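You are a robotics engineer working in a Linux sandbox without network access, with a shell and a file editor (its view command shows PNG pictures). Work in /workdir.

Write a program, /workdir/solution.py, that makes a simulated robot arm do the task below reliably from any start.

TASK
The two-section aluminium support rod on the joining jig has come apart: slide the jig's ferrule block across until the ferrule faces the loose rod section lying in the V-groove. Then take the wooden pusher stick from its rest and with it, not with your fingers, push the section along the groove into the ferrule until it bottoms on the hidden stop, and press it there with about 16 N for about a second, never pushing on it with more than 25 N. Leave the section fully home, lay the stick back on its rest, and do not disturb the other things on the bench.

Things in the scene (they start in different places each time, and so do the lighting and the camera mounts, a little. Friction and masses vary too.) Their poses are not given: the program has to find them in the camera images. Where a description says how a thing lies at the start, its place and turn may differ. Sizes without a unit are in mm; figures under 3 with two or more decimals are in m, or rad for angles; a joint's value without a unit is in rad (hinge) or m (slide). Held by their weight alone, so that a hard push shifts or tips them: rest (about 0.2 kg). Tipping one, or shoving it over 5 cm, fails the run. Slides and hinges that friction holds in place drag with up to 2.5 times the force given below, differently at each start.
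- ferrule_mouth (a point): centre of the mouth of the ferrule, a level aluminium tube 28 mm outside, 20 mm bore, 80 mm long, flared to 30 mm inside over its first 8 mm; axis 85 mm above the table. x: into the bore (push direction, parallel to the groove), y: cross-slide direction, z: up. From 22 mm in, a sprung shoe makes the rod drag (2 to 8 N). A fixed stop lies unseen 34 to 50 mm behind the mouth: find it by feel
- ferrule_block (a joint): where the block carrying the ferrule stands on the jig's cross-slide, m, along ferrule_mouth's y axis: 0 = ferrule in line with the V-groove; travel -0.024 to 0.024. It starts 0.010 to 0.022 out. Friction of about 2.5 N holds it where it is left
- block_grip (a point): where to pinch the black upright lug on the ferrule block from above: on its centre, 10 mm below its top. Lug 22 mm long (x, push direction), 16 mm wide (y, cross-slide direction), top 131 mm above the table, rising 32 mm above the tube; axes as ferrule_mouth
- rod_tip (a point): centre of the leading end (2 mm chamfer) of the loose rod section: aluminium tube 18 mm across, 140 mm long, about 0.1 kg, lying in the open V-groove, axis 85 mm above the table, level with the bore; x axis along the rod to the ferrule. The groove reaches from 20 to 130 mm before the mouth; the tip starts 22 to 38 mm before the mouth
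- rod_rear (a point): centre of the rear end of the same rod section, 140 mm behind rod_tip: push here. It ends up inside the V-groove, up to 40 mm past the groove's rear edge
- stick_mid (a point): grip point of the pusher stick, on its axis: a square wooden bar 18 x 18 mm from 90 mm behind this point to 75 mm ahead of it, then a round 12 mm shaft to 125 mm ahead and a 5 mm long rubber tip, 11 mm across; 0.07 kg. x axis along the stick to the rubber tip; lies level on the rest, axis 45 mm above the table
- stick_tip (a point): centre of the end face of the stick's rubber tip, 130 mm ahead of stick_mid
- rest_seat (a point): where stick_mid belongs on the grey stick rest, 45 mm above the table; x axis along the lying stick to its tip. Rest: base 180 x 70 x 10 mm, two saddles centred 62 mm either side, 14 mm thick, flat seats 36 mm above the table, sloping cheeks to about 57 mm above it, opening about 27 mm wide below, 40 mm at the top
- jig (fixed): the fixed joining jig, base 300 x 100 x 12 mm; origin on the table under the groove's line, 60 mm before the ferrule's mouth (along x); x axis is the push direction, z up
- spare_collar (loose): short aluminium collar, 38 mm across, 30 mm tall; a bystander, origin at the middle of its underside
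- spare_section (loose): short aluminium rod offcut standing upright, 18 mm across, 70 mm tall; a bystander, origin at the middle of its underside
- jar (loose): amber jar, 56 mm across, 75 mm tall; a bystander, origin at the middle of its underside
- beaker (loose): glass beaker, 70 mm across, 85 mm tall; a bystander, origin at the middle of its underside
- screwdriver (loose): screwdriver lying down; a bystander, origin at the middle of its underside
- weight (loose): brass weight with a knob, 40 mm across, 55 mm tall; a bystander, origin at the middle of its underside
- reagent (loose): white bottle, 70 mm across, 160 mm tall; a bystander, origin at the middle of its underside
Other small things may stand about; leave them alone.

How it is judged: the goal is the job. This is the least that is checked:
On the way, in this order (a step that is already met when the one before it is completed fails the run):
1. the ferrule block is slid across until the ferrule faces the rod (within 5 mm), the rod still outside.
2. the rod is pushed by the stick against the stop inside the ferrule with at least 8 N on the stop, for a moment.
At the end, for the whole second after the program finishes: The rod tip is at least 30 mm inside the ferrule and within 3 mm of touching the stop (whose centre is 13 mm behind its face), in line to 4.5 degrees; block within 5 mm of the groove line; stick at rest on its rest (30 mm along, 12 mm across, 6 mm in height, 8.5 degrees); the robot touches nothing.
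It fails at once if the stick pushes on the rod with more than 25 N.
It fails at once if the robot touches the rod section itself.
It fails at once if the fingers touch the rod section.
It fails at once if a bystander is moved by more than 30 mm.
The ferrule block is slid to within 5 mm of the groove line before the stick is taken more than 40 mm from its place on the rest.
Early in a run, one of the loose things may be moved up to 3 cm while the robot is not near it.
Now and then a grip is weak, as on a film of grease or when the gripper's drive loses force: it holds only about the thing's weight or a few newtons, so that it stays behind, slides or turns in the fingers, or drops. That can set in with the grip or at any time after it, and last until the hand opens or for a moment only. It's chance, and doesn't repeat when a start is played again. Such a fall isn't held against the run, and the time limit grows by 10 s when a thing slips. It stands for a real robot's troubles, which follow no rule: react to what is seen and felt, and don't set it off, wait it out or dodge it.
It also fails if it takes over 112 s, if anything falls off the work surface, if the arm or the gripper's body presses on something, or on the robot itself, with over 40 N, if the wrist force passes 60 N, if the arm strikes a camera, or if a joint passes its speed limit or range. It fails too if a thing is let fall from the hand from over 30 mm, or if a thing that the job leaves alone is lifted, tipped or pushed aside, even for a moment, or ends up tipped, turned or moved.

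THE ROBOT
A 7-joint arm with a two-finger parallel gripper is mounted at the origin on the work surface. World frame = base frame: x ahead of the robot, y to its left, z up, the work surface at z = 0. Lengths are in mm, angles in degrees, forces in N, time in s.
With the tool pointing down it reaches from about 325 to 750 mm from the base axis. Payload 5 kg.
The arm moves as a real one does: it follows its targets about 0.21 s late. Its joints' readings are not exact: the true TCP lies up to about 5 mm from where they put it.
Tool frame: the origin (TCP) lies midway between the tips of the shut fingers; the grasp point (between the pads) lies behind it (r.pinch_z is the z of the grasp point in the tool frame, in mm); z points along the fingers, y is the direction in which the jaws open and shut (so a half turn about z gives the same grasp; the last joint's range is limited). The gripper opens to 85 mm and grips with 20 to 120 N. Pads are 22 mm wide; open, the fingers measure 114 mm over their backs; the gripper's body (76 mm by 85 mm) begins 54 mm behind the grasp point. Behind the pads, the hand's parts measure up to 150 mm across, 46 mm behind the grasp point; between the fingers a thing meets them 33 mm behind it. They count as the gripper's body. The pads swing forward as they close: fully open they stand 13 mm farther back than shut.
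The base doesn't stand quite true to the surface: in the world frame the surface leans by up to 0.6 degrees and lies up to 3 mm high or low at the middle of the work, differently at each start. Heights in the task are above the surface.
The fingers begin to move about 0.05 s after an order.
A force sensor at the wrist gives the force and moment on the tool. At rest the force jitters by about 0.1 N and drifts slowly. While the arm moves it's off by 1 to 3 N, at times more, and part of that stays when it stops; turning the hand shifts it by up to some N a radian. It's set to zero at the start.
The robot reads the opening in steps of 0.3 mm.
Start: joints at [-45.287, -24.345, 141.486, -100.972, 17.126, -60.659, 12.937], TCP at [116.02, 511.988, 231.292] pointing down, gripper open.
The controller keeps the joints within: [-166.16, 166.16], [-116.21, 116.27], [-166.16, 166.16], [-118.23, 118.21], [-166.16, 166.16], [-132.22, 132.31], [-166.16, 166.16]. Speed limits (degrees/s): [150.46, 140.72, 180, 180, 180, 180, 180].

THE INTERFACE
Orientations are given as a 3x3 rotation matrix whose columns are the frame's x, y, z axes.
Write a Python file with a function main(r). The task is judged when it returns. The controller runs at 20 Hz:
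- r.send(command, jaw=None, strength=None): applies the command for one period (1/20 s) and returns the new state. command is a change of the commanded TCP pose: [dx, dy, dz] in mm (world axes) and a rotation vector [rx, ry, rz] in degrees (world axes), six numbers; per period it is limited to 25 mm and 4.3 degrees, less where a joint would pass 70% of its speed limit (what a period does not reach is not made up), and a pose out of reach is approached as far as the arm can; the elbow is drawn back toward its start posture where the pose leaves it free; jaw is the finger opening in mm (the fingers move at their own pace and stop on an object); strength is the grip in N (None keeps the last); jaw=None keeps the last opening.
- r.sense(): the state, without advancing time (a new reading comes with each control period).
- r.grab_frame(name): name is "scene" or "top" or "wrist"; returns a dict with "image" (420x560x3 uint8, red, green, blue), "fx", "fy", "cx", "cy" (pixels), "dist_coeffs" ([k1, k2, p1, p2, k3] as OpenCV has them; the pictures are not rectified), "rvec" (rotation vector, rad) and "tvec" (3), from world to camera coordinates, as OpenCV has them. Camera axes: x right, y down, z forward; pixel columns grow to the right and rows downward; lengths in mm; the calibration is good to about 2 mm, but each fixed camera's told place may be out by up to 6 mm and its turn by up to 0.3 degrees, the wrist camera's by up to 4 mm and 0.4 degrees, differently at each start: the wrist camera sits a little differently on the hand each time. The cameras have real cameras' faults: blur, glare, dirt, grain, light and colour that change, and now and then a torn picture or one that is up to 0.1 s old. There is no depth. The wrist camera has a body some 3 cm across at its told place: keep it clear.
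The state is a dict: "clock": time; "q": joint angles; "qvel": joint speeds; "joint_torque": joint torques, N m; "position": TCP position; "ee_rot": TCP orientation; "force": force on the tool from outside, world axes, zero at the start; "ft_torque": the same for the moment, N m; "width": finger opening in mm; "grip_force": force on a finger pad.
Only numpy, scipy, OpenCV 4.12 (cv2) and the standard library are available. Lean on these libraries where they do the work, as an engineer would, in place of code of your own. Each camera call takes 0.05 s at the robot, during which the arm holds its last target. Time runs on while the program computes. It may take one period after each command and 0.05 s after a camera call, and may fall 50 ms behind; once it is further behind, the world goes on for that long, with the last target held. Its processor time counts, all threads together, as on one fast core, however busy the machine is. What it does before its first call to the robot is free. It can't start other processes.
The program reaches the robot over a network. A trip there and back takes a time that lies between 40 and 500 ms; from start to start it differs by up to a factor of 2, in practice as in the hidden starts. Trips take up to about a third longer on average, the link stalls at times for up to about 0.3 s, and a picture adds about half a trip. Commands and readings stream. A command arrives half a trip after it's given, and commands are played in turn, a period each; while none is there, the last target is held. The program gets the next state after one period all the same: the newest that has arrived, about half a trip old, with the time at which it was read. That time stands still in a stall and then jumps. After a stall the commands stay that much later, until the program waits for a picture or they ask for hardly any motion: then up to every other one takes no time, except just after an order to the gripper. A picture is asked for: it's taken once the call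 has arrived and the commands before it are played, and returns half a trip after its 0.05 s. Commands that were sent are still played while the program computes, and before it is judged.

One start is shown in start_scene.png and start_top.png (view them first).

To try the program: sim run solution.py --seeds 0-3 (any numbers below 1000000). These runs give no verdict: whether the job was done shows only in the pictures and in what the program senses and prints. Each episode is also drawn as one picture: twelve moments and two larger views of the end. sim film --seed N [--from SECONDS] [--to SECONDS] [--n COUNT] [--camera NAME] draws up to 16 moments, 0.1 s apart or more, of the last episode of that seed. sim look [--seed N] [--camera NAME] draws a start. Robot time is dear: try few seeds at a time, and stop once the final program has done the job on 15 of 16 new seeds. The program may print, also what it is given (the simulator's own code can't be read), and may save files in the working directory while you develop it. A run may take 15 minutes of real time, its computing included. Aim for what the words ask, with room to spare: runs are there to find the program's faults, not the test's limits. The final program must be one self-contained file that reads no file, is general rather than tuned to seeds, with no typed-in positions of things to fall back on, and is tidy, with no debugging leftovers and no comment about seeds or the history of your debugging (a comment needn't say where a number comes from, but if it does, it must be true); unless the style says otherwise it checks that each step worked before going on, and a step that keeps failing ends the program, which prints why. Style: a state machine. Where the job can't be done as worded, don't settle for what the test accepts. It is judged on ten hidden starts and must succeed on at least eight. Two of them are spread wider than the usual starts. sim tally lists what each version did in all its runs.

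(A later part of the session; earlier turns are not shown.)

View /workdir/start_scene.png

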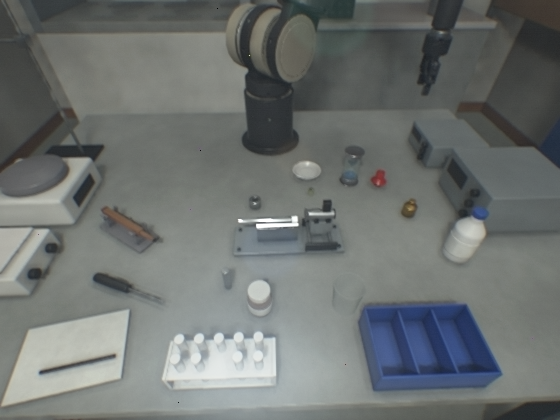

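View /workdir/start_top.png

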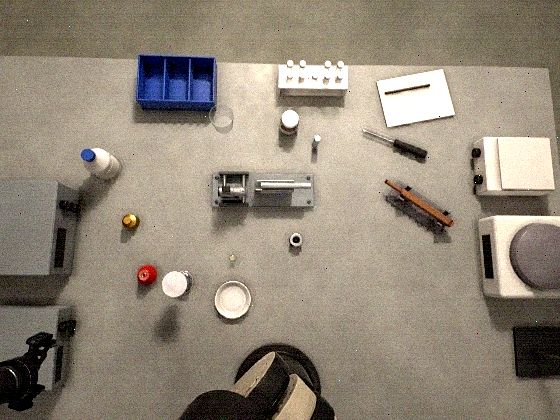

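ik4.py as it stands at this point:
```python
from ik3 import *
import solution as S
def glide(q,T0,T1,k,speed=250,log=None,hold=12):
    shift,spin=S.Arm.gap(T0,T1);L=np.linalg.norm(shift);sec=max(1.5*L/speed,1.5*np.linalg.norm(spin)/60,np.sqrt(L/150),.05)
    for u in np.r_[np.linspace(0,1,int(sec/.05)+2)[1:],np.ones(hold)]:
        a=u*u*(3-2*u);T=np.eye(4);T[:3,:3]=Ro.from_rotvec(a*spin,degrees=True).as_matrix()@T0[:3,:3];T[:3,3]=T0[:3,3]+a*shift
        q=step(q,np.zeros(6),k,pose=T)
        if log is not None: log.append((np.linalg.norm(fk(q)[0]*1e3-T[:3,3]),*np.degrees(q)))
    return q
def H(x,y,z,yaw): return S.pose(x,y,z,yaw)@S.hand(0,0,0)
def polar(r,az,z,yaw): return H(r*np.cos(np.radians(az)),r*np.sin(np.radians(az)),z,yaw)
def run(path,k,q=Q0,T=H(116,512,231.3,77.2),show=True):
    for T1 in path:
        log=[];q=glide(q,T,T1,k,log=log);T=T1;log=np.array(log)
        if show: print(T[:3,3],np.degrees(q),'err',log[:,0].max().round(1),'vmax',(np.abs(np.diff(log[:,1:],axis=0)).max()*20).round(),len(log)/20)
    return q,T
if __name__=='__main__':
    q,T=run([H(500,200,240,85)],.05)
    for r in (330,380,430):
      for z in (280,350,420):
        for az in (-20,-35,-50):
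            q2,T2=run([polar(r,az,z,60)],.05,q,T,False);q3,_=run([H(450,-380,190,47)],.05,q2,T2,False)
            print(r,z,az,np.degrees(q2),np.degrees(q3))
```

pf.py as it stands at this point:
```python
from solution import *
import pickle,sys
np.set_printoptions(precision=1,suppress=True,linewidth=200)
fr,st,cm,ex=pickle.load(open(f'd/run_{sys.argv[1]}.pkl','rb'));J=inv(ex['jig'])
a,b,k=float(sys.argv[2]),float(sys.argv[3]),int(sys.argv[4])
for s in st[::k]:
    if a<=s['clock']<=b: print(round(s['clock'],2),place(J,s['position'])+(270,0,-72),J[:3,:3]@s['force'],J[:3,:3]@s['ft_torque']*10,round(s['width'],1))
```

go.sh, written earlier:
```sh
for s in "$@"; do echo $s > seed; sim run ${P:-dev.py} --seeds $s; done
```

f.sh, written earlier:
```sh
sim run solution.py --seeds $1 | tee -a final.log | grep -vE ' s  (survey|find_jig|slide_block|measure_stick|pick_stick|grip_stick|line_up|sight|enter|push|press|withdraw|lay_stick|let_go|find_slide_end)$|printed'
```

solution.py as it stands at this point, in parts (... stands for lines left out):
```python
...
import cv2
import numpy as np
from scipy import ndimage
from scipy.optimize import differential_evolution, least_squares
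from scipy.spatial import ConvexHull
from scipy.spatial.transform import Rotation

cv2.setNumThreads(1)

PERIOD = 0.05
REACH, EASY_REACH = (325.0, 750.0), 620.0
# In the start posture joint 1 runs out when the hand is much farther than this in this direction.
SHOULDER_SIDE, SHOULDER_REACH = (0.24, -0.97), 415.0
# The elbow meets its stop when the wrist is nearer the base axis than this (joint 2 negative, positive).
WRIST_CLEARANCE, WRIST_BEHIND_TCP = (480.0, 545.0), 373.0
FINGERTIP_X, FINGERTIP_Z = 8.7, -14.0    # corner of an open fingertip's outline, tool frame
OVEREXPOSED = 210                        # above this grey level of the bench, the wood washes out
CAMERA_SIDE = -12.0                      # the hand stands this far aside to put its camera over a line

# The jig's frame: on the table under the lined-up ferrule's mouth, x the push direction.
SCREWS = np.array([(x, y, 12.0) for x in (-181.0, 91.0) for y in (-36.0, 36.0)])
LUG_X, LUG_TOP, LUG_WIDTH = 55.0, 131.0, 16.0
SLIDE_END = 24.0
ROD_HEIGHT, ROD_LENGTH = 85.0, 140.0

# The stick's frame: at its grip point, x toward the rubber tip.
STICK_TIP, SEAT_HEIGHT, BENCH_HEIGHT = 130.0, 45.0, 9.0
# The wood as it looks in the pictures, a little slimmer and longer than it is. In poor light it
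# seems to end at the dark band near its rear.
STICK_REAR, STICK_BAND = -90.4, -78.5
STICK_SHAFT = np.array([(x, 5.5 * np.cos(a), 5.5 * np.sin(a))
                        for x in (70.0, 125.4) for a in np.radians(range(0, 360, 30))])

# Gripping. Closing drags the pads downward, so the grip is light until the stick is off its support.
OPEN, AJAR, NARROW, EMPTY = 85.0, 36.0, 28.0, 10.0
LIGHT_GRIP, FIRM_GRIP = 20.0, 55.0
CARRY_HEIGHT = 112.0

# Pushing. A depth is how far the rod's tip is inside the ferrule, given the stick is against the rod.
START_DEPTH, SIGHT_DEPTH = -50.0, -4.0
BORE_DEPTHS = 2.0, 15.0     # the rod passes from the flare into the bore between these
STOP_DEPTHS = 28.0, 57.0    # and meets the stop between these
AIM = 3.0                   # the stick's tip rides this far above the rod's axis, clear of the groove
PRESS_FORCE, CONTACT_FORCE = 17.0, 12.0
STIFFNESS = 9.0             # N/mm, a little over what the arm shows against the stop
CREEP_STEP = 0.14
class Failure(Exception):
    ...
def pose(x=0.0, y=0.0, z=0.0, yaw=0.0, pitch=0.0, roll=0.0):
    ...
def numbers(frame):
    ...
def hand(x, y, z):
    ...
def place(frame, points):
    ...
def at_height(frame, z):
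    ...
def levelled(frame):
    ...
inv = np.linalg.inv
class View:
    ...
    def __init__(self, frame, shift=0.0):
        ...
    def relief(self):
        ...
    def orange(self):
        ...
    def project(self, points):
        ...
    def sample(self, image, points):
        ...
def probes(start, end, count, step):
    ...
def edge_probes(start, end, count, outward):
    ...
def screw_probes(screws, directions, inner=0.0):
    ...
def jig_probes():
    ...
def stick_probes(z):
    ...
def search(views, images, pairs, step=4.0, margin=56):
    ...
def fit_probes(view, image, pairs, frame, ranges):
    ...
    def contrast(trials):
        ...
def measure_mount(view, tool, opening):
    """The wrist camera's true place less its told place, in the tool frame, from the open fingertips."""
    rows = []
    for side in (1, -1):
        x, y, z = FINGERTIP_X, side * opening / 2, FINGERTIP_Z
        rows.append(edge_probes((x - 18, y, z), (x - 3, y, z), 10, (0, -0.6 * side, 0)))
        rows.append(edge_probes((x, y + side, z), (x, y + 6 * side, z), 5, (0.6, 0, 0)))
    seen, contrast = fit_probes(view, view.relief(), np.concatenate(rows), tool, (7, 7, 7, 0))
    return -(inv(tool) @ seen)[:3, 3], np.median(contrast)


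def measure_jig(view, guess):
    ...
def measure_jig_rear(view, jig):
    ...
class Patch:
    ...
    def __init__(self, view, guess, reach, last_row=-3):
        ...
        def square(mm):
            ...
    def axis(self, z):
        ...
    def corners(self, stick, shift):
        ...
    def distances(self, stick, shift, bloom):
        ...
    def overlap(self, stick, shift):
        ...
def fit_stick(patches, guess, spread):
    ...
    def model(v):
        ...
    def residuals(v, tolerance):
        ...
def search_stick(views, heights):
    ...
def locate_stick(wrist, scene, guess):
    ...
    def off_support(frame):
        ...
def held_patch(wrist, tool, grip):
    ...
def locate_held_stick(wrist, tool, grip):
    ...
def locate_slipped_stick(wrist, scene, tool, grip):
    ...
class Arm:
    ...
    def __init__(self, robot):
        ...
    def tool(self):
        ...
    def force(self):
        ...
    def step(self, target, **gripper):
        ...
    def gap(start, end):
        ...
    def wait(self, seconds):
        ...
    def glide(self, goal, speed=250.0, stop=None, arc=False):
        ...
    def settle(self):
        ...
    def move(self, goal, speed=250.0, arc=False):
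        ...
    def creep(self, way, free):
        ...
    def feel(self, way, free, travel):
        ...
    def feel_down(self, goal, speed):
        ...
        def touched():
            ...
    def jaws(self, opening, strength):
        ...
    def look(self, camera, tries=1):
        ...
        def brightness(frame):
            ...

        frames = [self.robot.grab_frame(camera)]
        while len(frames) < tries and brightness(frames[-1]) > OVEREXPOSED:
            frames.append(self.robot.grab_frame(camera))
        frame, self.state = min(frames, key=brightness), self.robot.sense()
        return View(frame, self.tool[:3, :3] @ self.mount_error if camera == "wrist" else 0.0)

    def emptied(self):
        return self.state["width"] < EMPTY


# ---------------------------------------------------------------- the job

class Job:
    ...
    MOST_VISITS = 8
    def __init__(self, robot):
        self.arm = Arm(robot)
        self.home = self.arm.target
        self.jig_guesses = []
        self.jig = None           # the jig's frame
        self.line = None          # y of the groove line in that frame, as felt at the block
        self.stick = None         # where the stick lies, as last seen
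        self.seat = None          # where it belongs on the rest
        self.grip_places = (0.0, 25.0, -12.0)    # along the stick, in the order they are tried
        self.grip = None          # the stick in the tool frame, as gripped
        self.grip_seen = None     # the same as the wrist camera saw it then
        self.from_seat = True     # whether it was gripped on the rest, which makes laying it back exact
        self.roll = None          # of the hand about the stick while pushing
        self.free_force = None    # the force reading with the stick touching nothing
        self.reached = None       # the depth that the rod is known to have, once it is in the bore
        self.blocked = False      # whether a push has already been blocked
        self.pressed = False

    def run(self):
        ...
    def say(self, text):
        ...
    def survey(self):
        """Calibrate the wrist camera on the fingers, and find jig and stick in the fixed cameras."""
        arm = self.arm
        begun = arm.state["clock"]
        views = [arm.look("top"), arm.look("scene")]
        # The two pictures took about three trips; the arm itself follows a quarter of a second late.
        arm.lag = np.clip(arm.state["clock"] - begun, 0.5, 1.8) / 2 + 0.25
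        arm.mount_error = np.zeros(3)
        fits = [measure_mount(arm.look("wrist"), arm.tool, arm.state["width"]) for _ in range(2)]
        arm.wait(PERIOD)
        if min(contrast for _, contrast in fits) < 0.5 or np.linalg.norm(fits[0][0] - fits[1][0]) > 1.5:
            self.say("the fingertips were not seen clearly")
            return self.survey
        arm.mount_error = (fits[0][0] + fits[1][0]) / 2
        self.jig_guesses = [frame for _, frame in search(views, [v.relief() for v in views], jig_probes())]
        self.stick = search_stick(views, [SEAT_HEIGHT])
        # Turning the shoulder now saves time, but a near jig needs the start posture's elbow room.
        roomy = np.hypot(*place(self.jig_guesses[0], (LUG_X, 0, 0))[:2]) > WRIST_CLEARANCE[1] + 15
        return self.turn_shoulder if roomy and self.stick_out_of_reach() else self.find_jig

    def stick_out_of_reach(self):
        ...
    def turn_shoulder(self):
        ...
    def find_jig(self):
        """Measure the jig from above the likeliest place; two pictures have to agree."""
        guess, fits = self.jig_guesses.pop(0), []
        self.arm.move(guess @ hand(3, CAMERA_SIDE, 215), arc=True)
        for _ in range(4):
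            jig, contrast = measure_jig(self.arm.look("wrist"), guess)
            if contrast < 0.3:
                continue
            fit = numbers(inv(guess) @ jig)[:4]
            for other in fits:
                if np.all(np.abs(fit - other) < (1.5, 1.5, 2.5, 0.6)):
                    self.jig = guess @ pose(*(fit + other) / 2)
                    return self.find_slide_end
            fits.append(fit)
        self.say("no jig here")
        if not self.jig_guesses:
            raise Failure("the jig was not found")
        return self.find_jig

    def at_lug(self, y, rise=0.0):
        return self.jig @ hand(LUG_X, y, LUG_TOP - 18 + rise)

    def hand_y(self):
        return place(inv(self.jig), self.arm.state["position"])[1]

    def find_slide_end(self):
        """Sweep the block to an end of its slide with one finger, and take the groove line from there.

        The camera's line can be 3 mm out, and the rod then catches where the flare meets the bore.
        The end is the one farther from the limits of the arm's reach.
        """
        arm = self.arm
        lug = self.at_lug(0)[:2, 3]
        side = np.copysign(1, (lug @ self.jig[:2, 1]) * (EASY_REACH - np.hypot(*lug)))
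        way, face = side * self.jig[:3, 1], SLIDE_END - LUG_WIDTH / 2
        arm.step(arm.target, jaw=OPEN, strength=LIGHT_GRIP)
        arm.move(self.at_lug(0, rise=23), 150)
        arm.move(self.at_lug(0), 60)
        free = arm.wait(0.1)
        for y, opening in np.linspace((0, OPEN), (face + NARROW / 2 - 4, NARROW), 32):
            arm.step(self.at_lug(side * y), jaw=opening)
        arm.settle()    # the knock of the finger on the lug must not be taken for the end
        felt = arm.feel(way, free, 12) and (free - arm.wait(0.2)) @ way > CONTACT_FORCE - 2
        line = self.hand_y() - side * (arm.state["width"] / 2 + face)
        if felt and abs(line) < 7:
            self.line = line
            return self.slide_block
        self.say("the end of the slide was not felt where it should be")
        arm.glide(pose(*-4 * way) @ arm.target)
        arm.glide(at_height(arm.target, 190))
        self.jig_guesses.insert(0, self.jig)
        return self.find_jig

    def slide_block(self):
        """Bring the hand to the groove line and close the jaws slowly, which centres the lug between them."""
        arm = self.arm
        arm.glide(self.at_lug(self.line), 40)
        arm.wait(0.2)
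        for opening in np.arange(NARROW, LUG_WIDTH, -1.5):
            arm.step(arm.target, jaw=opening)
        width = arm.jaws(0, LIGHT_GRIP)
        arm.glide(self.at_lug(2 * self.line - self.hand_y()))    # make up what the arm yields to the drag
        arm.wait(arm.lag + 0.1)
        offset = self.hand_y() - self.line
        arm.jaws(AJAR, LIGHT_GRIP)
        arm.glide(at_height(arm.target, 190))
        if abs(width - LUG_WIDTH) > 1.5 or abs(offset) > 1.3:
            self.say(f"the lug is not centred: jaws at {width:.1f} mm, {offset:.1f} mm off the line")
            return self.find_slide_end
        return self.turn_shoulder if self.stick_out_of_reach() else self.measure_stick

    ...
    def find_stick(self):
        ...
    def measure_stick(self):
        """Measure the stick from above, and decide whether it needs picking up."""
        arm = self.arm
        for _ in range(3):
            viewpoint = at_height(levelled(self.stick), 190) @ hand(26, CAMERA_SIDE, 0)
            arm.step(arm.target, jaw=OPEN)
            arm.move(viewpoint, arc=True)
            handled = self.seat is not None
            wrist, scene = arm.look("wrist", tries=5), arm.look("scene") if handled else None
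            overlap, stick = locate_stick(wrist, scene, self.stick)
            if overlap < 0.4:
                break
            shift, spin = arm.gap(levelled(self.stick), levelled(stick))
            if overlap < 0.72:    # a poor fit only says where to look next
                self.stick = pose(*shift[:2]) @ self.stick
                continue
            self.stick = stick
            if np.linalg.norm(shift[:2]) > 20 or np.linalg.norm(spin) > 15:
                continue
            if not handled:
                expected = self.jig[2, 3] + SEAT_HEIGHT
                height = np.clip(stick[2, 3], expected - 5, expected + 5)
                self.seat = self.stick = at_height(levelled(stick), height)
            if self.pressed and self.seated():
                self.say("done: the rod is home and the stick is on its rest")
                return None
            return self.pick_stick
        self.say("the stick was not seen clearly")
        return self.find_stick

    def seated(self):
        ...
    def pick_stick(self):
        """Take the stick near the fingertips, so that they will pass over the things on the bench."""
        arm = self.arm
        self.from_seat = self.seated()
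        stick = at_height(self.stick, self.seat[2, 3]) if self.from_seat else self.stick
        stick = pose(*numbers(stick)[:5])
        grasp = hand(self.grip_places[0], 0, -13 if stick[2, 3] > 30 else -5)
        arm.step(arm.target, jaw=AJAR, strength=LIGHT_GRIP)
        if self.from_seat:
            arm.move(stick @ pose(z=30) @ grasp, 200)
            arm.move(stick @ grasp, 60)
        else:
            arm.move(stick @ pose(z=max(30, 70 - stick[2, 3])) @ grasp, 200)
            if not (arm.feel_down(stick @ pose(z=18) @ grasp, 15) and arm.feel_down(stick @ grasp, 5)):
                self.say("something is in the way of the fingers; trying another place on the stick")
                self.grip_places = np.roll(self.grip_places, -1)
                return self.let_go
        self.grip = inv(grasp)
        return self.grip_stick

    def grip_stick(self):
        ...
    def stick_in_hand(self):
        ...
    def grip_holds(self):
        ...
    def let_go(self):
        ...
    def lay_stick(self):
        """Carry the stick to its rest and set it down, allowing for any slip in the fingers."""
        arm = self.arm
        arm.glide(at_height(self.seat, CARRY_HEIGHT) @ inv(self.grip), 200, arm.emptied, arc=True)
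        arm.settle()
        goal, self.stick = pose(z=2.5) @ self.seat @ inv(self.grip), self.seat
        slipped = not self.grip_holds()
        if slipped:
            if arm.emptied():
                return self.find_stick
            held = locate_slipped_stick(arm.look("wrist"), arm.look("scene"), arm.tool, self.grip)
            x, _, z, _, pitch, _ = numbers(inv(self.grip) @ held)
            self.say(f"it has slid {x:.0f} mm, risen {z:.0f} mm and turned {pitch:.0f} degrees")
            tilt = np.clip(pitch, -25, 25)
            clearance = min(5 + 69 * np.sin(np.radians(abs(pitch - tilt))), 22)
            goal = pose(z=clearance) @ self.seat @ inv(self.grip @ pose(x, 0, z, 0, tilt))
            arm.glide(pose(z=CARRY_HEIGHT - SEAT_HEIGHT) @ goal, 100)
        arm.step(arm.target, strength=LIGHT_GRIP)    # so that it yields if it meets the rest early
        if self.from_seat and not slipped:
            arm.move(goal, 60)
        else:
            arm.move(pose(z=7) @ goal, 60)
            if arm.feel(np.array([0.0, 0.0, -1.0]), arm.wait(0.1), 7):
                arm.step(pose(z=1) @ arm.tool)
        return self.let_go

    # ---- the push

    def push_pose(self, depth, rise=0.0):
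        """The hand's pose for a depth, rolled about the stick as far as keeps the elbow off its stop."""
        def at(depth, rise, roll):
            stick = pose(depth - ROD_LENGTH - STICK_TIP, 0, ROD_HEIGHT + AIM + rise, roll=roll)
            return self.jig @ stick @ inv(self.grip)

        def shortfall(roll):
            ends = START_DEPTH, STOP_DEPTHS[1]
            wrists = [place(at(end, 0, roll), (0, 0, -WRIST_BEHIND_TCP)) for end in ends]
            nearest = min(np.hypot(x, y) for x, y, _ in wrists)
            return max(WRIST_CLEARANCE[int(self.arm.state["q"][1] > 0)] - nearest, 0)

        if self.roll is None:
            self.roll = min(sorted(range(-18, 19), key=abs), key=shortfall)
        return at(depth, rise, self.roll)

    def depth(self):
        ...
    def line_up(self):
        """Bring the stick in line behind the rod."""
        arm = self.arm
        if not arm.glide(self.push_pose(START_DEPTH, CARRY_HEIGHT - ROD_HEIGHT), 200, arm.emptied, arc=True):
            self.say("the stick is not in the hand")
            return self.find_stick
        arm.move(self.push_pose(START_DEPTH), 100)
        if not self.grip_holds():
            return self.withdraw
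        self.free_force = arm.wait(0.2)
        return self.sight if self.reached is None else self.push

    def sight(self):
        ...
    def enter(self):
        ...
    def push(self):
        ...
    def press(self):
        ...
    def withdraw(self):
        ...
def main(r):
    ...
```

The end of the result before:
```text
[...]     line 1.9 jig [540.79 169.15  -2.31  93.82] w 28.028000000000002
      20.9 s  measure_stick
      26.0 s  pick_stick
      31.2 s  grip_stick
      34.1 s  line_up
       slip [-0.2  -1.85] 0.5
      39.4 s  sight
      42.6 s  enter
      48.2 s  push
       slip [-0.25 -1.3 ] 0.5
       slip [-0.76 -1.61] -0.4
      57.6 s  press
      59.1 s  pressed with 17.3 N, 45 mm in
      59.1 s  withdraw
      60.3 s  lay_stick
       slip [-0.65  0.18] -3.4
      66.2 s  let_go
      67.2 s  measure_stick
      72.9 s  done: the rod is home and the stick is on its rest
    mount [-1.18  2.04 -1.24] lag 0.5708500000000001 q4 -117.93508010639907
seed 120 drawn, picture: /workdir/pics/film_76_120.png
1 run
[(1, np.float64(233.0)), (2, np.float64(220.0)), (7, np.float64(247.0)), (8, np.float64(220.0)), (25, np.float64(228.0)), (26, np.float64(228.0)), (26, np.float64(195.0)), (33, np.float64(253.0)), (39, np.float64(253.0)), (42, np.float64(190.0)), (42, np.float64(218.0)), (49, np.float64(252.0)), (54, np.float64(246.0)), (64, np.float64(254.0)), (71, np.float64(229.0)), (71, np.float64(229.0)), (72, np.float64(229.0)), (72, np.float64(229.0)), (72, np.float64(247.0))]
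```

```bash
cd /workdir && mv final.log final_c.log && bash f.sh 130-134 | grep -v drawn
```

```text
seed 130: ran (65.68 s, 1.7 s of it while the program computed)
  peaks (forces smoothed over 0.04 s; joint_speed as a share of its limit): {'wrist_N': 17.6, 'joint_speed': 0.21}
      53.7 s  pressed with 16.9 N, 43 mm in
      64.0 s  done: the rod is home and the stick is on its rest
seed 131: ran (79.32 s, 1.37 s of it while the program computed)
  peaks (forces smoothed over 0.04 s; joint_speed as a share of its limit): {'wrist_N': 16.02, 'joint_speed': 0.24}
      66.5 s  pressed with 15.9 N, 50 mm in
      77.7 s  done: the rod is home and the stick is on its rest
seed 132: ran (14.69 s, 1.5 s of it while the program computed)
  peaks (forces smoothed over 0.04 s; joint_speed as a share of its limit): {'wrist_N': 1.4, 'joint_speed': 0.38}
      13.2 s  stopped: the arm cannot reach [442. 142. 136. 101.]
seed 133: ran (62.73 s, 1.77 s of it while the program computed)
  peaks (forces smoothed over 0.04 s; joint_speed as a share of its limit): {'wrist_N': 16.08, 'joint_speed': 0.24}
      52.0 s  pressed with 15.9 N, 40 mm in
      61.1 s  done: the rod is home and the stick is on its rest
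seed 134: ran (69.52 s, 2.1 s of it while the program computed)
  peaks (forces smoothed over 0.04 s; joint_speed as a share of its limit): {'wrist_N': 25.24, 'joint_speed': 0.38}
       1.3 s  turn_shoulder
      56.5 s  pressed with 16.3 N, 45 mm in
      67.9 s  done: the rod is home and the stick is on its rest
5 run
```

```bash
cd /workdir && bash go.sh 132; python3 - <<'E'
import os;os.chdir('/workdir')
import pickle,numpy as np
from solution import *
np.set_printoptions(precision=2,suppress=True,linewidth=200)
fr,st,cm,ex=pickle.load(open('d/run_132.pkl','rb'))
print(numbers(ex['jig']));J=inv(ex['jig'])
for s in st[::3]:
    T=np.eye(4);T[:3,:3]=s['ee_rot'];T[:3,3]=s['position']
    if 4<s['clock']<22: print(round(s['clock'],2),numbers(J@T@hand(0,0,0)),np.array(s['q']),round(s['joint_torque'][3]))
E
```

```text
seed 132: ran (14.44 s, 1.2 s of it while the program computed)
  peaks (forces smoothed over 0.04 s; joint_speed as a share of its limit): {'wrist_N': 1.22, 'joint_speed': 0.38}
  printed:
       0.0 s  survey
       1.4 s  find_jig
       7.5 s  find_slide_end
    STOP the arm cannot reach [442. 142. 136. 101.]
    mount [-1.   -1.61  0.6 ] lag 0.5541499999999999 q4 -117.934956651604
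seed 132 drawn, picture: /workdir/pics/film_82_132.png
1 run
[451.79  88.25   0.48 100.57   0.     0.  ]
4.01 [380.79 129.44 225.92 -16.34  -0.01   0.01] [ -61.25  -20.69  143.23 -105.45   14.37  -58.53   -8.06] 19
4.17 [349.   101.32 224.85 -14.79  -0.02   0.01] [ -65.7   -19.85  143.58 -106.46   13.76  -58.07  -13.62] 19
4.33 [316.37  76.8  223.75 -13.28  -0.02   0.01] [ -70.01  -19.09  143.89 -107.4    13.2   -57.65  -19.04] 19
4.47 [279.58  53.56 222.68 -11.78  -0.03   0.  ] [ -74.64  -18.31  144.17 -108.37   12.64  -57.24  -24.78] 19
4.62 [242.54  34.32 221.68 -10.37  -0.03   0.  ] [ -79.1   -17.56  144.42 -109.28   12.12  -56.85  -30.3 ] 19
4.78 [200.34  16.97 220.56  -8.81  -0.04  -0.  ] [ -83.99  -16.75  144.65 -110.28   11.56  -56.44  -36.39] 19
4.92 [161.22   4.88 219.53  -7.39  -0.04  -0.  ] [ -88.37  -16.01  144.81 -111.2    11.07  -56.07  -41.91] 19
5.05 [130.44  -2.1  218.72  -6.27  -0.05  -0.01] [ -91.75  -15.42  144.91 -111.92   10.69  -55.78  -46.22] 19
5.22 [ 91.52  -7.82 217.66  -4.8   -0.05  -0.01] [ -95.94  -14.67  145.   -112.86   10.19  -55.42  -51.65] 19
5.38 [ 62.95  -9.85 216.86  -3.68  -0.05  -0.02] [ -98.97  -14.09  145.05 -113.58    9.82  -55.15  -55.65] 19
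5.53 [ 39.3  -10.11 216.16  -2.7   -0.06  -0.02] [-101.47  -13.58  145.09 -114.2     9.49  -54.92  -58.98] 19
5.67 [ 20.86  -9.43 215.59  -1.91  -0.06  -0.02] [-103.42  -13.16  145.13 -114.7     9.22  -54.74  -61.6 ] 20
5.8 [ 10.05  -8.62 215.18  -1.34  -0.05  -0.02] [-104.56  -12.92  145.16 -115.01    9.05  -54.62  -63.22] 20
5.97 [  1.26  -7.68 214.72  -0.81  -0.02  -0.01] [-105.48  -12.73  145.19 -115.28    8.9   -54.53  -64.59] 20
6.12 [ -1.27  -7.37 214.56  -0.61  -0.    -0.  ] [-105.74  -12.67  145.2  -115.36    8.85  -54.49  -65.02] 19
6.26 [ -1.7   -7.28 214.49  -0.52   0.01   0.  ] [-105.78  -12.67  145.21 -115.39    8.83  -54.49  -65.14] 19
6.42 [ -2.07  -7.24 214.49  -0.52   0.01   0.  ] [-105.82  -12.66  145.21 -115.39    8.83  -54.48  -65.17] 19
6.57 [ -2.35  -7.24 214.53  -0.55  -0.    -0.  ] [-105.86  -12.65  145.21 -115.4     8.83  -54.48  -65.18] 19
7.68 [ -2.54  -7.23 214.54  -0.57  -0.01  -0.  ] [-105.88  -12.64  145.21 -115.4     8.83  -54.48  -65.18] 19
7.85 [ -2.53  -7.22 214.54  -0.57  -0.01  -0.  ] [-105.88  -12.64  145.21 -115.4     8.83  -54.48  -65.18] 19
7.99 [ -2.37  -7.51 214.27  -0.55  -0.03  -0.06] [-105.88  -12.65  145.23 -115.45    8.83  -54.36  -65.18] 17
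8.15 [  2.09  -7.32 209.4   -0.52  -0.19  -0.15] [-105.89  -13.14  145.72 -115.88    9.29  -53.34  -65.07] 16
8.29 [  9.48  -6.02 198.91  -0.41  -0.06  -0.05] [-105.96  -14.49  146.8  -116.61   10.1   -51.56  -64.8 ] 17
8.45 [ 19.9   -4.9  183.73  -0.42   0.24   0.  ] [-106.7   -16.31  149.44 -117.48   10.64  -49.01  -63.44] 19
8.59 [ 33.21  -3.   167.33   0.18   0.43   0.15] [-110.97  -17.39  157.62 -117.92    8.65  -46.64  -59.18] 16
8.75 [ 42.68  -3.48 153.25  -0.2   -0.16   0.05] [-115.37  -18.59  164.26 -117.93    7.34  -44.3   -55.96] 0
8.9 [ 49.44  -4.84 142.62  -0.23   0.05   0.07] [-115.69  -20.22  165.52 -117.93    7.32  -42.76  -55.05] -11
9.05 [ 55.93  -4.36 137.57   0.16   0.14   0.17] [-115.27  -21.    165.9  -117.93    7.5   -42.11  -54.81] -23
9.19 [ 58.22  -5.08 138.17   0.19  -0.14  -0.01] [-115.25  -20.86  166.01 -117.93    7.55  -41.93  -54.75] -34
9.35 [ 58.38  -5.61 138.89   0.1   -0.31  -0.12] [-115.36  -20.71  166.06 -117.93    7.57  -41.87  -54.73] -46
9.49 [ 57.8   -5.54 138.54   0.03  -0.28  -0.08] [-115.44  -20.77  166.08 -117.93    7.58  -41.86  -54.73] -57
9.65 [ 57.47  -5.32 137.97   0.02  -0.21  -0.03] [-115.46  -20.87  166.1  -117.93    7.58  -41.85  -54.73] -70
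9.78 [ 57.38  -5.23 137.81   0.02  -0.19  -0.01] [-115.46  -20.89  166.1  -117.93    7.58  -41.85  -54.73] -80
9.95 [ 57.36  -5.23 137.8    0.02  -0.19  -0.01] [-115.46  -20.89  166.1  -117.93    7.58  -41.85  -54.73] -93
10.09 [ 57.35  -5.23 137.8    0.02  -0.19  -0.01] [-115.47  -20.89  166.1  -117.93    7.58  -41.85  -54.73] -104
10.25 [ 57.32  -5.21 137.79   0.01  -0.19  -0.01] [-115.47  -20.89  166.1  -117.93    7.59  -41.85  -54.73] -115
10.39 [ 56.86  -5.02 137.51  -0.02  -0.17   0.04] [-115.52  -20.94  166.1  -117.93    7.63  -41.86  -54.78] -125
10.53 [ 55.85  -4.3  137.01  -0.03  -0.07   0.17] [-115.58  -21.02  166.1  -117.93    7.65  -41.95  -54.85] -125
10.7 [ 55.5   -3.97 136.82  -0.02  -0.02   0.23] [-115.59  -21.05  166.1  -117.93    7.66  -42.    -54.88] -125
10.83 [ 55.48  -3.87 136.82  -0.01  -0.01   0.25] [-115.59  -21.05  166.1  -117.93    7.67  -42.01  -54.89] -125
11.0 [ 55.43  -3.83 136.82  -0.01  -0.01   0.25] [-115.59  -21.05  166.1  -117.93    7.67  -42.02  -54.89] -125
11.14 [ 55.4   -3.81 136.82  -0.01  -0.01   0.26] [-115.59  -21.05  166.1  -117.93    7.67  -42.02  -54.89] -125
11.3 [ 55.41  -3.8  136.82  -0.01  -0.01   0.26] [-115.59  -21.05  166.1  -117.93    7.67  -42.02  -54.89] -125
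11.45 [ 55.41  -3.81 136.82  -0.01  -0.01   0.26] [-115.59  -21.05  166.1  -117.93    7.67  -42.02  -54.89] -125
11.57 [ 55.41  -3.8  136.82  -0.01  -0.01   0.26] [-115.59  -21.05  166.1  -117.93    7.67  -42.02  -54.89] -125
11.74 [ 55.44  -3.82 136.87  -0.01  -0.01   0.25] [-115.59  -21.05  166.1  -117.93    7.67  -42.02  -54.89] -125
11.89 [ 55.46  -3.83 136.93  -0.01  -0.02   0.25] [-115.59  -21.03  166.1  -117.93    7.67  -42.03  -54.89] -125
12.04 [ 55.49  -3.85 136.98  -0.01  -0.03   0.24] [-115.59  -21.03  166.1  -117.93    7.67  -42.03  -54.89] -125
12.2 [ 55.5   -3.85 136.99  -0.01  -0.03   0.24] [-115.59  -21.02  166.1  -117.93    7.67  -42.03  -54.89] -125
12.33 [ 55.49  -3.86 136.99  -0.01  -0.03   0.24] [-115.59  -21.02  166.1  -117.93    7.67  -42.03  -54.89] -125
12.49 [ 55.51  -3.86 136.99  -0.01  -0.03   0.24] [-115.59  -21.02  166.1  -117.93    7.67  -42.03  -54.89] -125
12.65 [ 55.5   -3.86 136.99  -0.01  -0.03   0.24] [-115.59  -21.02  166.1  -117.93    7.67  -42.03  -54.89] -125
12.79 [ 55.51  -3.85 136.99  -0.01  -0.03   0.24] [-115.59  -21.02  166.1  -117.93    7.67  -42.03  -54.89] -125
```

```bash
cd /workdir && cp solution.py sol_v12.py && sed -n 1,25p ik.py && python3 - <<'E'
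s=open('solution.py').read()
def rep(a,b):
    global s
    assert s.count(a)==1,(s.count(a),a)
    s=s.replace(a,b)
def between(a,b,new):
    global s
    i=s.index(a);j=s.index(b,i);s=s[:i]+new+s[j:]
between('# The elbow meets its stop','FINGERTIP_X','''# The elbow nears its stop when the wrist is this near the shoulder (joint 2 negative, positive).
WRIST_CLEARANCE = 502.0, 552.0
SHOULDER, WRIST = (0.0, 0.0, 365.0), (0.0, 0.0, -373.0)    # in the world and in the tool frame
''')
rep('''    def emptied(self):''','''    def roll_for_elbow(self, frame, grasp, most=12):
        """The least roll of the frame about its x axis that leaves the elbow room, the hand at grasp in it."""
        def shortfall(roll):
            wrist = place(frame @ pose(roll=roll) @ grasp, WRIST)
            return max(WRIST_CLEARANCE[int(self.state["q"][1] > 0)] - np.linalg.norm(wrist - SHOULDER), 0)

        return min(sorted(range(-most, most + 1), key=abs), key=shortfall)

    def with_elbow_room(self, frame, grasp):
        return frame @ pose(roll=self.roll_for_elbow(frame, grasp)) @ grasp

    def emptied(self):''')
rep('WRIST_CLEARANCE[1] + 15','WRIST_CLEARANCE[1]')
rep('''        self.arm.move(guess @ hand(3, CAMERA_SIDE, 215), arc=True)
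''','''        self.arm.move(self.arm.with_elbow_room(guess, hand(3, CAMERA_SIDE, 215)), arc=True)
''')
between('    def at_lug','    def find_slide_end','''    def at_lug(self, y, rise=0.0):
        """The hand with its pads over the lug's top, rolled about the middle of their contact."""
        middle = pose(LUG_X, y, LUG_TOP - LUG_HOLD / 2 + rise, roll=self.lug_roll)
        return self.jig @ middle @ hand(0, 0, -LUG_HOLD / 2)

    def lug_width(self):
        """The lug's width between the pads of the rolled hand."""
        return LUG_WIDTH + LUG_HOLD * abs(np.sin(np.radians(self.lug_roll)))

    def hand_y(self):
        return place(inv(self.jig) @ self.arm.tool, (0, 0, -LUG_HOLD / 2))[1]

''')
rep('SLIDE_END = 24.0\n','LUG_HOLD = 18.0    # the fingertips reach this far below the lug\'s top\nSLIDE_END = 24.0\n')
rep('''        lug = self.at_lug(0)[:2, 3]
''','''        self.lug_roll = arm.roll_for_elbow(self.jig @ pose(LUG_X, 0, LUG_TOP - LUG_HOLD), hand(0, 0, 0))
        lug = self.at_lug(0)[:2, 3]
''')
rep('SLIDE_END - LUG_WIDTH / 2','SLIDE_END - self.lug_width() / 2')
rep('np.arange(NARROW, LUG_WIDTH, -1.5)','np.arange(NARROW, self.lug_width(), -1.5)')
rep('abs(width - LUG_WIDTH) > 1.5','abs(width - self.lug_width()) > 2')
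rep('''        self.line = None ''','''        self.lug_roll = 0         # of the hand while it slides the block
        self.line = None ''')
rep('''        self.roll = None          # of the hand about the stick while pushing
''','''        self.push_roll = 0        # of the hand about the stick while pushing
''')
rep('''            viewpoint = at_height(levelled(self.stick), 190) @ hand(26, CAMERA_SIDE, 0)
''','''            viewpoint = arm.with_elbow_room(levelled(self.stick), hand(26, CAMERA_SIDE, 190 - self.stick[2, 3]))
''')
rep('''        grasp = hand(self.grip_places[0], 0, -13 if stick[2, 3] > 30 else -5)
''','''        grasp = hand(self.grip_places[0], 0, -13 if stick[2, 3] > 30 else -5)
        stick = stick @ pose(roll=arm.roll_for_elbow(stick, grasp, 12 if self.from_seat else 5))
''')
rep('''        arm.glide(at_height(self.seat, CARRY_HEIGHT) @ inv(self.grip), 200, arm.emptied, arc=True)
        arm.settle()
        goal, self.stick = pose(z=2.5) @ self.seat @ inv(self.grip), self.seat
''','''        seat = self.seat @ pose(roll=arm.roll_for_elbow(self.seat, inv(self.grip)))
        arm.glide(at_height(seat, CARRY_HEIGHT) @ inv(self.grip), 200, arm.emptied, arc=True)
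        arm.settle()
        goal, self.stick = pose(z=2.5) @ seat @ inv(self.grip), self.seat
''')
rep('pose(z=clearance) @ self.seat @','pose(z=clearance) @ seat @')
between('    def push_pose','    def depth','''    def stick_at(self, depth, rise=0.0):
        return self.jig @ pose(depth - ROD_LENGTH - STICK_TIP, 0, ROD_HEIGHT + AIM + rise)

    def push_pose(self, depth, rise=0.0):
        return self.stick_at(depth, rise) @ pose(roll=self.push_roll) @ inv(self.grip)

''')
rep('''        """Bring the stick in line behind the rod."""
        arm = self.arm
''','''        """Bring the stick in line behind the rod."""
        arm = self.arm
        self.push_roll = max((arm.roll_for_elbow(self.stick_at(depth), inv(self.grip), 20)
                              for depth in (START_DEPTH, STOP_DEPTHS[1])), key=abs)
''')
open('solution.py','w').write(s)
E
awk 'length>115{print FNR": "length}' solution.py
cat > ik13.py <<'E'
from ik4 import *
from solution import *
import solution as S
np.set_printoptions(precision=0,suppress=True,linewidth=200)
class R:
    def __init__(s): s.q=Q0.copy();s.T=H(116,512,231.3,77.2);s.log=[]
    def sense(s):
        p,Rm,_,_=fk(s.q);return dict(clock=len(s.log)*.05,q=np.degrees(s.q),position=p*1e3,ee_rot=Rm,force=np.zeros(3),width=18)
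    def send(s,c,**k):
        T=s.T.copy();T[:3,3]+=c[:3];T[:3,:3]=Ro.from_rotvec(c[3:],degrees=True).as_matrix()@T[:3,:3];s.T=T
        s.q=step(s.q,np.zeros(6),.05,pose=T);s.log.append((np.linalg.norm(fk(s.q)[0]*1e3-T[:3,3]),*np.degrees(s.q)));return s.sense()
for J,St in [((452,88,100.6),(390,-250,30)),((410,60,100),(350,-200,25)),((400,150,80),(340,-230,65)),((420,20,105),(360,-350,45)),((467,77,98),(388,-220,26)),((540,100,85),(374,-340,60)),((600,330,75),(560,-450,55)),((430,250,70),(420,-160,10))]:
    r=R();r.T=np.eye(4);x=r.sense();r.T[:3,:3]=x['ee_rot'];r.T[:3,3]=x['position']
    j=Job(r);a=j.arm;j.jig=pose(J[0],J[1],0,J[2]);j.stick=j.seat=pose(St[0],St[1],45,St[2]);out=[]
    def mark(n,extra=''):
        L=np.array(r.log[mark.i:]);mark.i=len(r.log);out.append(f"{n}{extra}: q4 {L[-8:,4].min():.1f}/{L[:,4].min():.1f} e{L[:,0].max():.0f}")
    mark.i=0
    def go(T,**k): a.glide(T,**k);a.wait(.6)
    if j.stick_out_of_reach() and np.hypot(*place(j.jig,(55,0,0))[:2])>552: j.turn_shoulder()
    go(a.with_elbow_room(j.jig,hand(3,-12,215)),arc=True);mark('view')
    j.lug_roll=a.roll_for_elbow(j.jig@pose(55,0,113),hand(0,0,0));go(j.at_lug(0,23));go(j.at_lug(0));mark('lug',j.lug_roll);a.glide(at_height(a.target,190))
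    if j.stick_out_of_reach(): j.turn_shoulder();mark('turn')
    go(a.with_elbow_room(j.stick,hand(26,-12,145)),arc=True);mark('sv')
    g=hand(0,0,-13);j.grip=inv(g);ro=a.roll_for_elbow(j.stick,g);k=j.stick@pose(roll=ro);go(k@pose(z=30)@g);go(k@g);mark('pick',ro);a.glide(at_height(k,112)@g)
    j.push_roll=max((a.roll_for_elbow(j.stick_at(d),g,20) for d in (-50,57)),key=abs);a.glide(j.push_pose(-50,27),arc=True);go(j.push_pose(-50));go(j.push_pose(50),speed=15);mark('push',j.push_roll)
    a.glide(j.push_pose(-5));a.glide(j.push_pose(-5,27));go(at_height(k,112)@g,arc=True);go(k@g);mark('lay')
    print(J,St,'q2',round(np.degrees(r.q[1])),'\n   ',' | '.join(out))
E
python3 ik13.py
```

```text
import numpy as np,pickle
from scipy.spatial.transform import Rotation as Ro
np.set_printoptions(precision=1,suppress=True,linewidth=200)
AX=np.array([(0,0,1),(0,1,0),(0,0,1),(0,-1,0),(0,0,1),(0,-1,0),(0,0,1.)])
PT=np.array([(0,0,0),(0,0,362.65),(0,110.5,0),(0,0,783.83),(0,14.83,0),(0,0,1124.06),(0,-54.37,0)])/1e3
P0=np.array([0,-54.37,1496.97])/1e3;R0=np.diag([-1,-1,1.])
Q0=np.radians([-45.287,-24.345,141.486,-100.972,17.126,-60.659,12.937]);LIM=np.radians([166.16,116.21,166.16,118.21,166.16,132.22,166.16])
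import cv2
def fk(q):
    R=np.eye(3);t=np.zeros(3);A=[];B=[]
    for i in range(7):
        A.append(R@AX[i]);B.append(t+R@PT[i]);Ri=cv2.Rodrigues(q[i]*AX[i])[0];t=t+R@(PT[i]-Ri@PT[i]);R=R@Ri
    p=t+R@P0;A=np.array(A);B=np.array(B)
    return p,R@R0,np.r_[np.cross(A,p-B).T,A.T],B
def step(q,c,n,lam,k,w=1):
    p,R,_,_=fk(q);pt=p+np.array(c[:3])/1e3;Rt=cv2.Rodrigues(np.radians(np.array(c[3:],float)))[0]@R;q1=q
    W=np.array([1,1,1,w,w,w])
    for i in range(n):
        p,R,J,_=fk(q);e=np.r_[pt-p,Ro.from_matrix(Rt@R.T).as_rotvec()]*W;J=J*W[:,None]
        Ji=J.T@np.linalg.inv(J@J.T+lam**2*np.eye(6))
        q=np.clip(q+Ji@e+(i==0)*k*(np.eye(7)-np.linalg.pinv(J)@J)@(Q0-q),-LIM,LIM)
    d=np.abs(q-q1).max()/np.radians(5.3)
    return q1+(q-q1)/max(d,1)
if __name__=='__main__':
    fr,st,cm,ex=pickle.load(open('d/run_2.pkl','rb'))
(452, 88, 100.6) (390, -250, 30) q2 -45 
    view: q4 -114.3/-114.3 e0 | lug4: q4 -114.2/-114.5 e0 | sv: q4 -111.8/-114.1 e0 | pick7: q4 -110.4/-112.1 e0 | push0: q4 -110.6/-110.7 e0 | lay: q4 -110.4/-110.6 e0
(410, 60, 100) (350, -200, 25) q2 -42 
    view: q4 -117.9/-117.9 e0 | lug12: q4 -113.3/-117.8 e0 | sv: q4 -115.7/-115.7 e0 | pick12: q4 -116.8/-117.0 e0 | push5: q4 -112.5/-117.4 e0 | lay: q4 -116.6/-117.1 e0
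(400, 150, 80) (340, -230, 65) q2 -43 
    view: q4 -117.8/-117.8 e0 | lug6: q4 -113.5/-117.7 e0 | sv: q4 -117.4/-117.4 e0 | pick12: q4 -115.6/-117.4 e0 | push20: q4 -113.9/-115.8 e0 | lay: q4 -115.5/-115.8 e0
(420, 20, 105) (360, -350, 45) q2 48 
    view: q4 -118.2/-118.2 e0 | lug12: q4 -114.7/-118.2 e0 | turn: q4 -85.0/-114.7 e0 | sv: q4 -113.6/-113.6 e0 | pick8: q4 -114.9/-115.0 e0 | push8: q4 -113.6/-114.9 e0 | lay: q4 -114.5/-114.5 e0
(467, 77, 98) (388, -220, 26) q2 -45 
    view: q4 -111.3/-111.3 e0 | lug2: q4 -114.1/-114.1 e0 | sv: q4 -114.9/-114.9 e0 | pick11: q4 -109.4/-115.0 e0 | push0: q4 -108.9/-109.8 e0 | lay: q4 -109.4/-109.7 e0
(540, 100, 85) (374, -340, 60) q2 48 
    view: q4 -104.0/-104.0 e0 | lug0: q4 -109.9/-109.9 e0 | sv: q4 -114.1/-114.1 e0 | pick8: q4 -114.5/-114.9 e0 | push2: q4 -115.4/-115.4 e0 | lay: q4 -114.3/-115.4 e0
(600, 330, 75) (560, -450, 55) q2 64 
    view: q4 -68.0/-102.9 e0 | lug0: q4 -65.6/-67.9 e0 | sv: q4 -56.4/-65.5 e0 | pick0: q4 -70.3/-70.3 e0 | push5: q4 -106.7/-115.0 e0 | lay: q4 -70.2/-111.5 e0
(430, 250, 70) (420, -160, 10) q2 -42 
    view: q4 -106.2/-106.2 e0 | lug0: q4 -103.2/-106.2 e0 | sv: q4 -113.9/-113.9 e0 | pick12: q4 -111.0/-114.0 e0 | push20: q4 -116.3/-118.2 e17 | lay: q4 -110.9/-118.2 e7
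```

```bash
cd /workdir && python3 - <<'E'
s=open('solution.py').read()
def rep(a,b):
    global s
    assert s.count(a)==1,(s.count(a),a)
    s=s.replace(a,b)
rep('arm.roll_for_elbow(stick, grasp, 12 if self.from_seat else 5)','arm.roll_for_elbow(stick, grasp, STICK_ROLL)')
rep('arm.roll_for_elbow(self.seat, inv(self.grip))','arm.roll_for_elbow(self.seat, inv(self.grip), STICK_ROLL)')
rep('CARRY_HEIGHT = 112.0\n','CARRY_HEIGHT = 112.0\nSTICK_ROLL = 7    # the most that the hand may roll the stick on its support\n')
open('solution.py','w').write(s)
E
bash go.sh 132 120;  python3 - <<'E'
import pickle,numpy as np
from solution import *
np.set_printoptions(precision=1,suppress=True,linewidth=200)
for k in (132,120):
    fr,st,cm,ex=pickle.load(open(f'/workdir/d/run_{k}.pkl','rb'))
    print([(round(s['clock'],1),round(float(np.linalg.norm(s['force'])))) for s in st if np.linalg.norm(s['force'])>19][::3])
    print([(round(s['clock'],1),round(s['joint_torque'][3])) for s in st if s['joint_torque'][3]<0][::10])
E
python3 pf.py 132 13 21 4 | sed 's/\] \[[^]]*\] \([0-9.]*\)$/] \1/'; python3 pf.py 132 42 52 6
```

```text
seed 132: ran (64.81 s, 2.22 s of it while the program computed)
  peaks (forces smoothed over 0.04 s; joint_speed as a share of its limit): {'wrist_N': 19.9, 'joint_speed': 0.24}
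  printed:
       0.0 s  survey
       1.5 s  find_jig
       8.0 s  find_slide_end
      17.0 s  slide_block
    line 0.63 jig [451.8   88.24   0.35 100.56] w 28.028000000000002
      21.5 s  measure_stick
      25.4 s  pick_stick
      29.1 s  grip_stick
      31.8 s  line_up
       slip [-0.04  0.94] -1.3
      35.2 s  sight
      38.1 s  enter
      43.7 s  push
       slip [-0.53  3.41] -1.5
       slip [-0.5   1.14] -1.6
      52.5 s  press
      53.8 s  pressed with 16.5 N, 45 mm in
      53.8 s  withdraw
      55.0 s  lay_stick
       slip [0.14 0.34] -0.9
      59.4 s  let_go
      60.4 s  measure_stick
      63.2 s  done: the rod is home and the stick is on its rest
    mount [-0.99 -1.62  0.6 ] lag 0.5541499999999999 q4 -115.4010253592044
seed 132 drawn, picture: /workdir/pics/film_83_132.png
1 run
seed 120: ran (70.14 s, 1.46 s of it while the program computed)
  peaks (forces smoothed over 0.04 s; joint_speed as a share of its limit): {'wrist_N': 17.52, 'joint_speed': 0.23}
  printed:
       0.0 s  survey
       1.6 s  find_jig
       7.6 s  find_slide_end
      16.0 s  slide_block
    line 1.92 jig [540.84 169.12  -2.22  93.8 ] w 28.028000000000002
      20.6 s  measure_stick
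      26.4 s  pick_stick
      30.5 s  grip_stick
      33.4 s  line_up
       slip [0.31 4.43] 0.4
      37.6 s  sight
      40.7 s  enter
      46.2 s  push
       slip [0.32 6.2 ] -0.9
       slip [-0.46  4.58] -0.8
      54.9 s  press
      56.5 s  pressed with 16.6 N, 44 mm in
      56.5 s  withdraw
      57.8 s  lay_stick
       slip [0.42 5.83] -2.0
      63.2 s  let_go
      64.3 s  measure_stick
      68.5 s  done: the rod is home and the stick is on its rest
    mount [-1.18  2.04 -1.24] lag 0.5708500000000001 q4 -115.56059810902283
seed 120 drawn, picture: /workdir/pics/film_84_120.png
1 run
[(20.1, 20), (20.2, 19)]
[]
[(18.1, 21)]
[]
13.19 [325.1 -14.9  40.9] [-0.4  8.1  7.6] 41.8
13.38 [325.1 -18.   40.9] [-0.8  6.6  7.9] 35.5
13.59 [325.  -21.6  40.9] [0.3 6.5 8.3] 28.0
13.77 [324.9 -23.3  40.7] [1.5 6.2 7.3] 28.0
13.97 [325.  -23.6  40.8] [0.8 6.3 3.4] 28.0
14.18 [324.9 -23.8  40.8] [2.5 6.2 2.4] 28.0
14.39 [324.9 -23.9  40.8] [3.8 6.3 2.1] 28.0
14.57 [324.9 -24.2  40.8] [2.1 6.3 2.2] 28.0
14.79 [325.  -24.7  40.8] [-0.   6.3  3.2] 28.0
14.98 [325.  -24.9  40.8] [-0.4  6.2  3. ] 28.0
15.19 [325.  -25.3  40.8] [-1.   6.2  2.6] 28.0
15.39 [325.  -25.8  40.8] [-0.8  6.3  3.4] 28.0
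15.59 [325.  -26.1  40.8] [-0.8  6.3  3. ] 28.0
15.79 [325.  -26.5  40.8] [-0.9  6.4  2.7] 28.0
15.99 [325.  -27.1  40.8] [-0.6  6.4  3.5] 28.0
16.19 [325.  -27.3  40.8] [-1.   6.4  3.2] 28.0
16.38 [325.  -27.7  40.8] [-1.1  7.3  2.8] 28.0
16.59 [324.9 -27.7  40.7] [ 0.  10.8  6.5] 28.0
16.79 [324.9 -27.7  40.7] [ 0.3 12.3  7.7] 28.0
16.98 [324.9 -27.7  40.7] [-0.2 12.8  7.2] 28.0
17.19 [324.9 -27.8  40.7] [ 0.6 14.6  9.1] 28.0
17.39 [324.9 -27.8  40.7] [ 1.3 15.3  9.2] 28.0
17.57 [324.7 -27.5  40.5] [2.3 2.4 1.8] 28.0
17.78 [324.5 -22.5  40.7] [ 0.3  0.3 -0.5] 28.0
17.98 [325.7 -16.2  41.3] [-3.8 -4.5 -3.2] 28.0
18.19 [325.7  -8.6  41.4] [-2.7 -6.6 -6. ] 28.0
18.38 [325.8  -2.8  41.4] [-3.  -6.5 -6.1] 28.0
18.58 [326.    0.2  41.5] [-3.4 -6.2 -6.2] 28.0
18.79 [325.9   0.6  41.5] [-1.4 -6.6 -0. ] 25.7
18.98 [325.9   0.6  41.5] [-1.2 -6.3  2. ] 20.6
19.19 [326.    0.6  41.5] [-1.4 -2.2  7.4] 16.6
19.39 [326.    0.6  41.5] [-1.9 -3.3  4.2] 16.6
19.59 [325.9   0.6  41.5] [-0.1 -5.2 11.7] 16.6
19.79 [325.9   0.6  41.5] [ 0.1 -5.  13.1] 16.6
19.99 [325.9   0.7  41.5] [ 0.6 -6.3 12.4] 16.6
20.19 [325.9   1.4  41.4] [-0.1 -6.1 18.9] 16.6
20.38 [325.9   1.6  41.4] [ 0.4 -6.  18. ] 16.6
20.59 [325.9   1.7  41.4] [ 0.4 -6.1 16.5] 16.6
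20.78 [325.5   2.6  41.1] [-0.1 -0.   0.2] 35.8
20.99 [325.5   2.7  41.1] [-0.1 -0.   0.1] 36.0
42.14 [ 9.6 -0.1  5.1] [-0.2 -0.2 -0.8] [0.  0.5 0.1] 16.9
42.44 [10.5 -0.1  5.1] [-0.4 -0.1 -0.5] [-0.   0.8  0.1] 16.9
42.74 [11.3 -0.1  5.1] [-0.3 -0.2 -0.7] [-0.1  0.7  0.1] 16.9
43.03 [12.1 -0.1  5.1] [-0.3  0.1 -0.7] [-0.1  0.6  0.2] 16.9
43.34 [12.9 -0.1  5.1] [-0.3 -0.1 -0.8] [ 0.1  0.6 -0.1] 16.9
43.64 [13.8 -0.1  5.1] [-0.2 -0.1 -0.9] [ 0.   0.7 -0. ] 16.9
43.94 [14.6 -0.1  5.1] [-0.1 -0.1 -0.7] [-0.   0.6 -0. ] 16.9
44.24 [17.4  0.3  5. ] [-0.5  0.2 -0.4] [-0.1  0.7 -0.2] 16.9
44.92 [27.9 -0.1  5.2] [-0.8  0.3 -0.3] [-0.1  0.7 -0.2] 16.9
45.23 [27.9 -0.   5.1] [-0.6  0.3 -0.3] [-0.1  0.4 -0.2] 16.9
45.51 [28.  -0.   5.1] [-2.2  0.3 -0.1] [-0.2  3.6 -0.2] 16.9
45.83 [29.   0.1  4.9] [-1.4  0.4 -0.6] [ 0.   2.  -0.2] 16.9
46.12 [29.7  0.   5. ] [-1.6  0.4 -0.6] [-0.   2.  -0.1] 16.9
46.42 [30.6 -0.1  5.1] [-1.4  0.4 -0.8] [-0.   2.1 -0.1] 16.9
46.73 [31.4 -0.1  5.1] [-1.4  0.4 -0.9] [-0.   2.2 -0.1] 16.9
47.02 [32.2 -0.1  5.1] [-1.2  0.3 -1. ] [-0.   2.2 -0.2] 16.9
47.33 [33.1 -0.1  5.1] [-1.2  0.3 -1. ] [-0.   2.1 -0.1] 16.9
47.6 [33.9 -0.1  5.1] [-1.   0.3 -1.2] [-0.1  2.2 -0.1] 16.9
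47.92 [34.8 -0.1  5.1] [-0.9 -0.1 -1. ] [-0.2  2.3  0.1] 16.9
48.21 [35.6 -0.1  5.1] [-0.9  0.1 -0.9] [-0.1  2.4 -0. ] 16.9
48.5 [36.4 -0.1  5.1] [-1.1  0.1 -1.1] [-0.1  2.5 -0. ] 16.9
48.83 [37.3 -0.1  5.1] [-1.   0.3 -1.2] [-0.1  2.4 -0.1] 16.9
49.52 [39.  -0.1  5.1] [-0.8  0.3 -0.8] [-0.2  2.6  0. ] 16.9
49.82 [39.1 -0.   5.1] [-0.9  0.2 -0.7] [-0.1  2.5  0. ] 16.9
50.09 [39.8 -0.1  5.1] [-0.5  0.2 -0.7] [-0.2  2.5  0.1] 16.9
50.42 [40.6 -0.1  5.1] [-0.9  0.2 -1. ] [-0.2  2.7 -0.1] 16.9
50.73 [41.4 -0.1  5.1] [-0.9  0.2 -1.1] [-0.1  2.4  0.1] 16.9
51.02 [42.2 -0.1  5.1] [-0.8 -0.1 -1.4] [ 0.1  2.5 -0. ] 16.9
51.33 [43.  -0.1  5.1] [-0.9  0.2 -1.3] [-0.1  2.5  0.1] 16.9
51.62 [43.9 -0.1  5.1] [-1.   0.3 -1.6] [-0.   2.6 -0.2] 16.9
51.92 [44.7 -0.1  5.1] [-1.1  0.  -1.4] [-0.1  2.5 -0.1] 16.9
```

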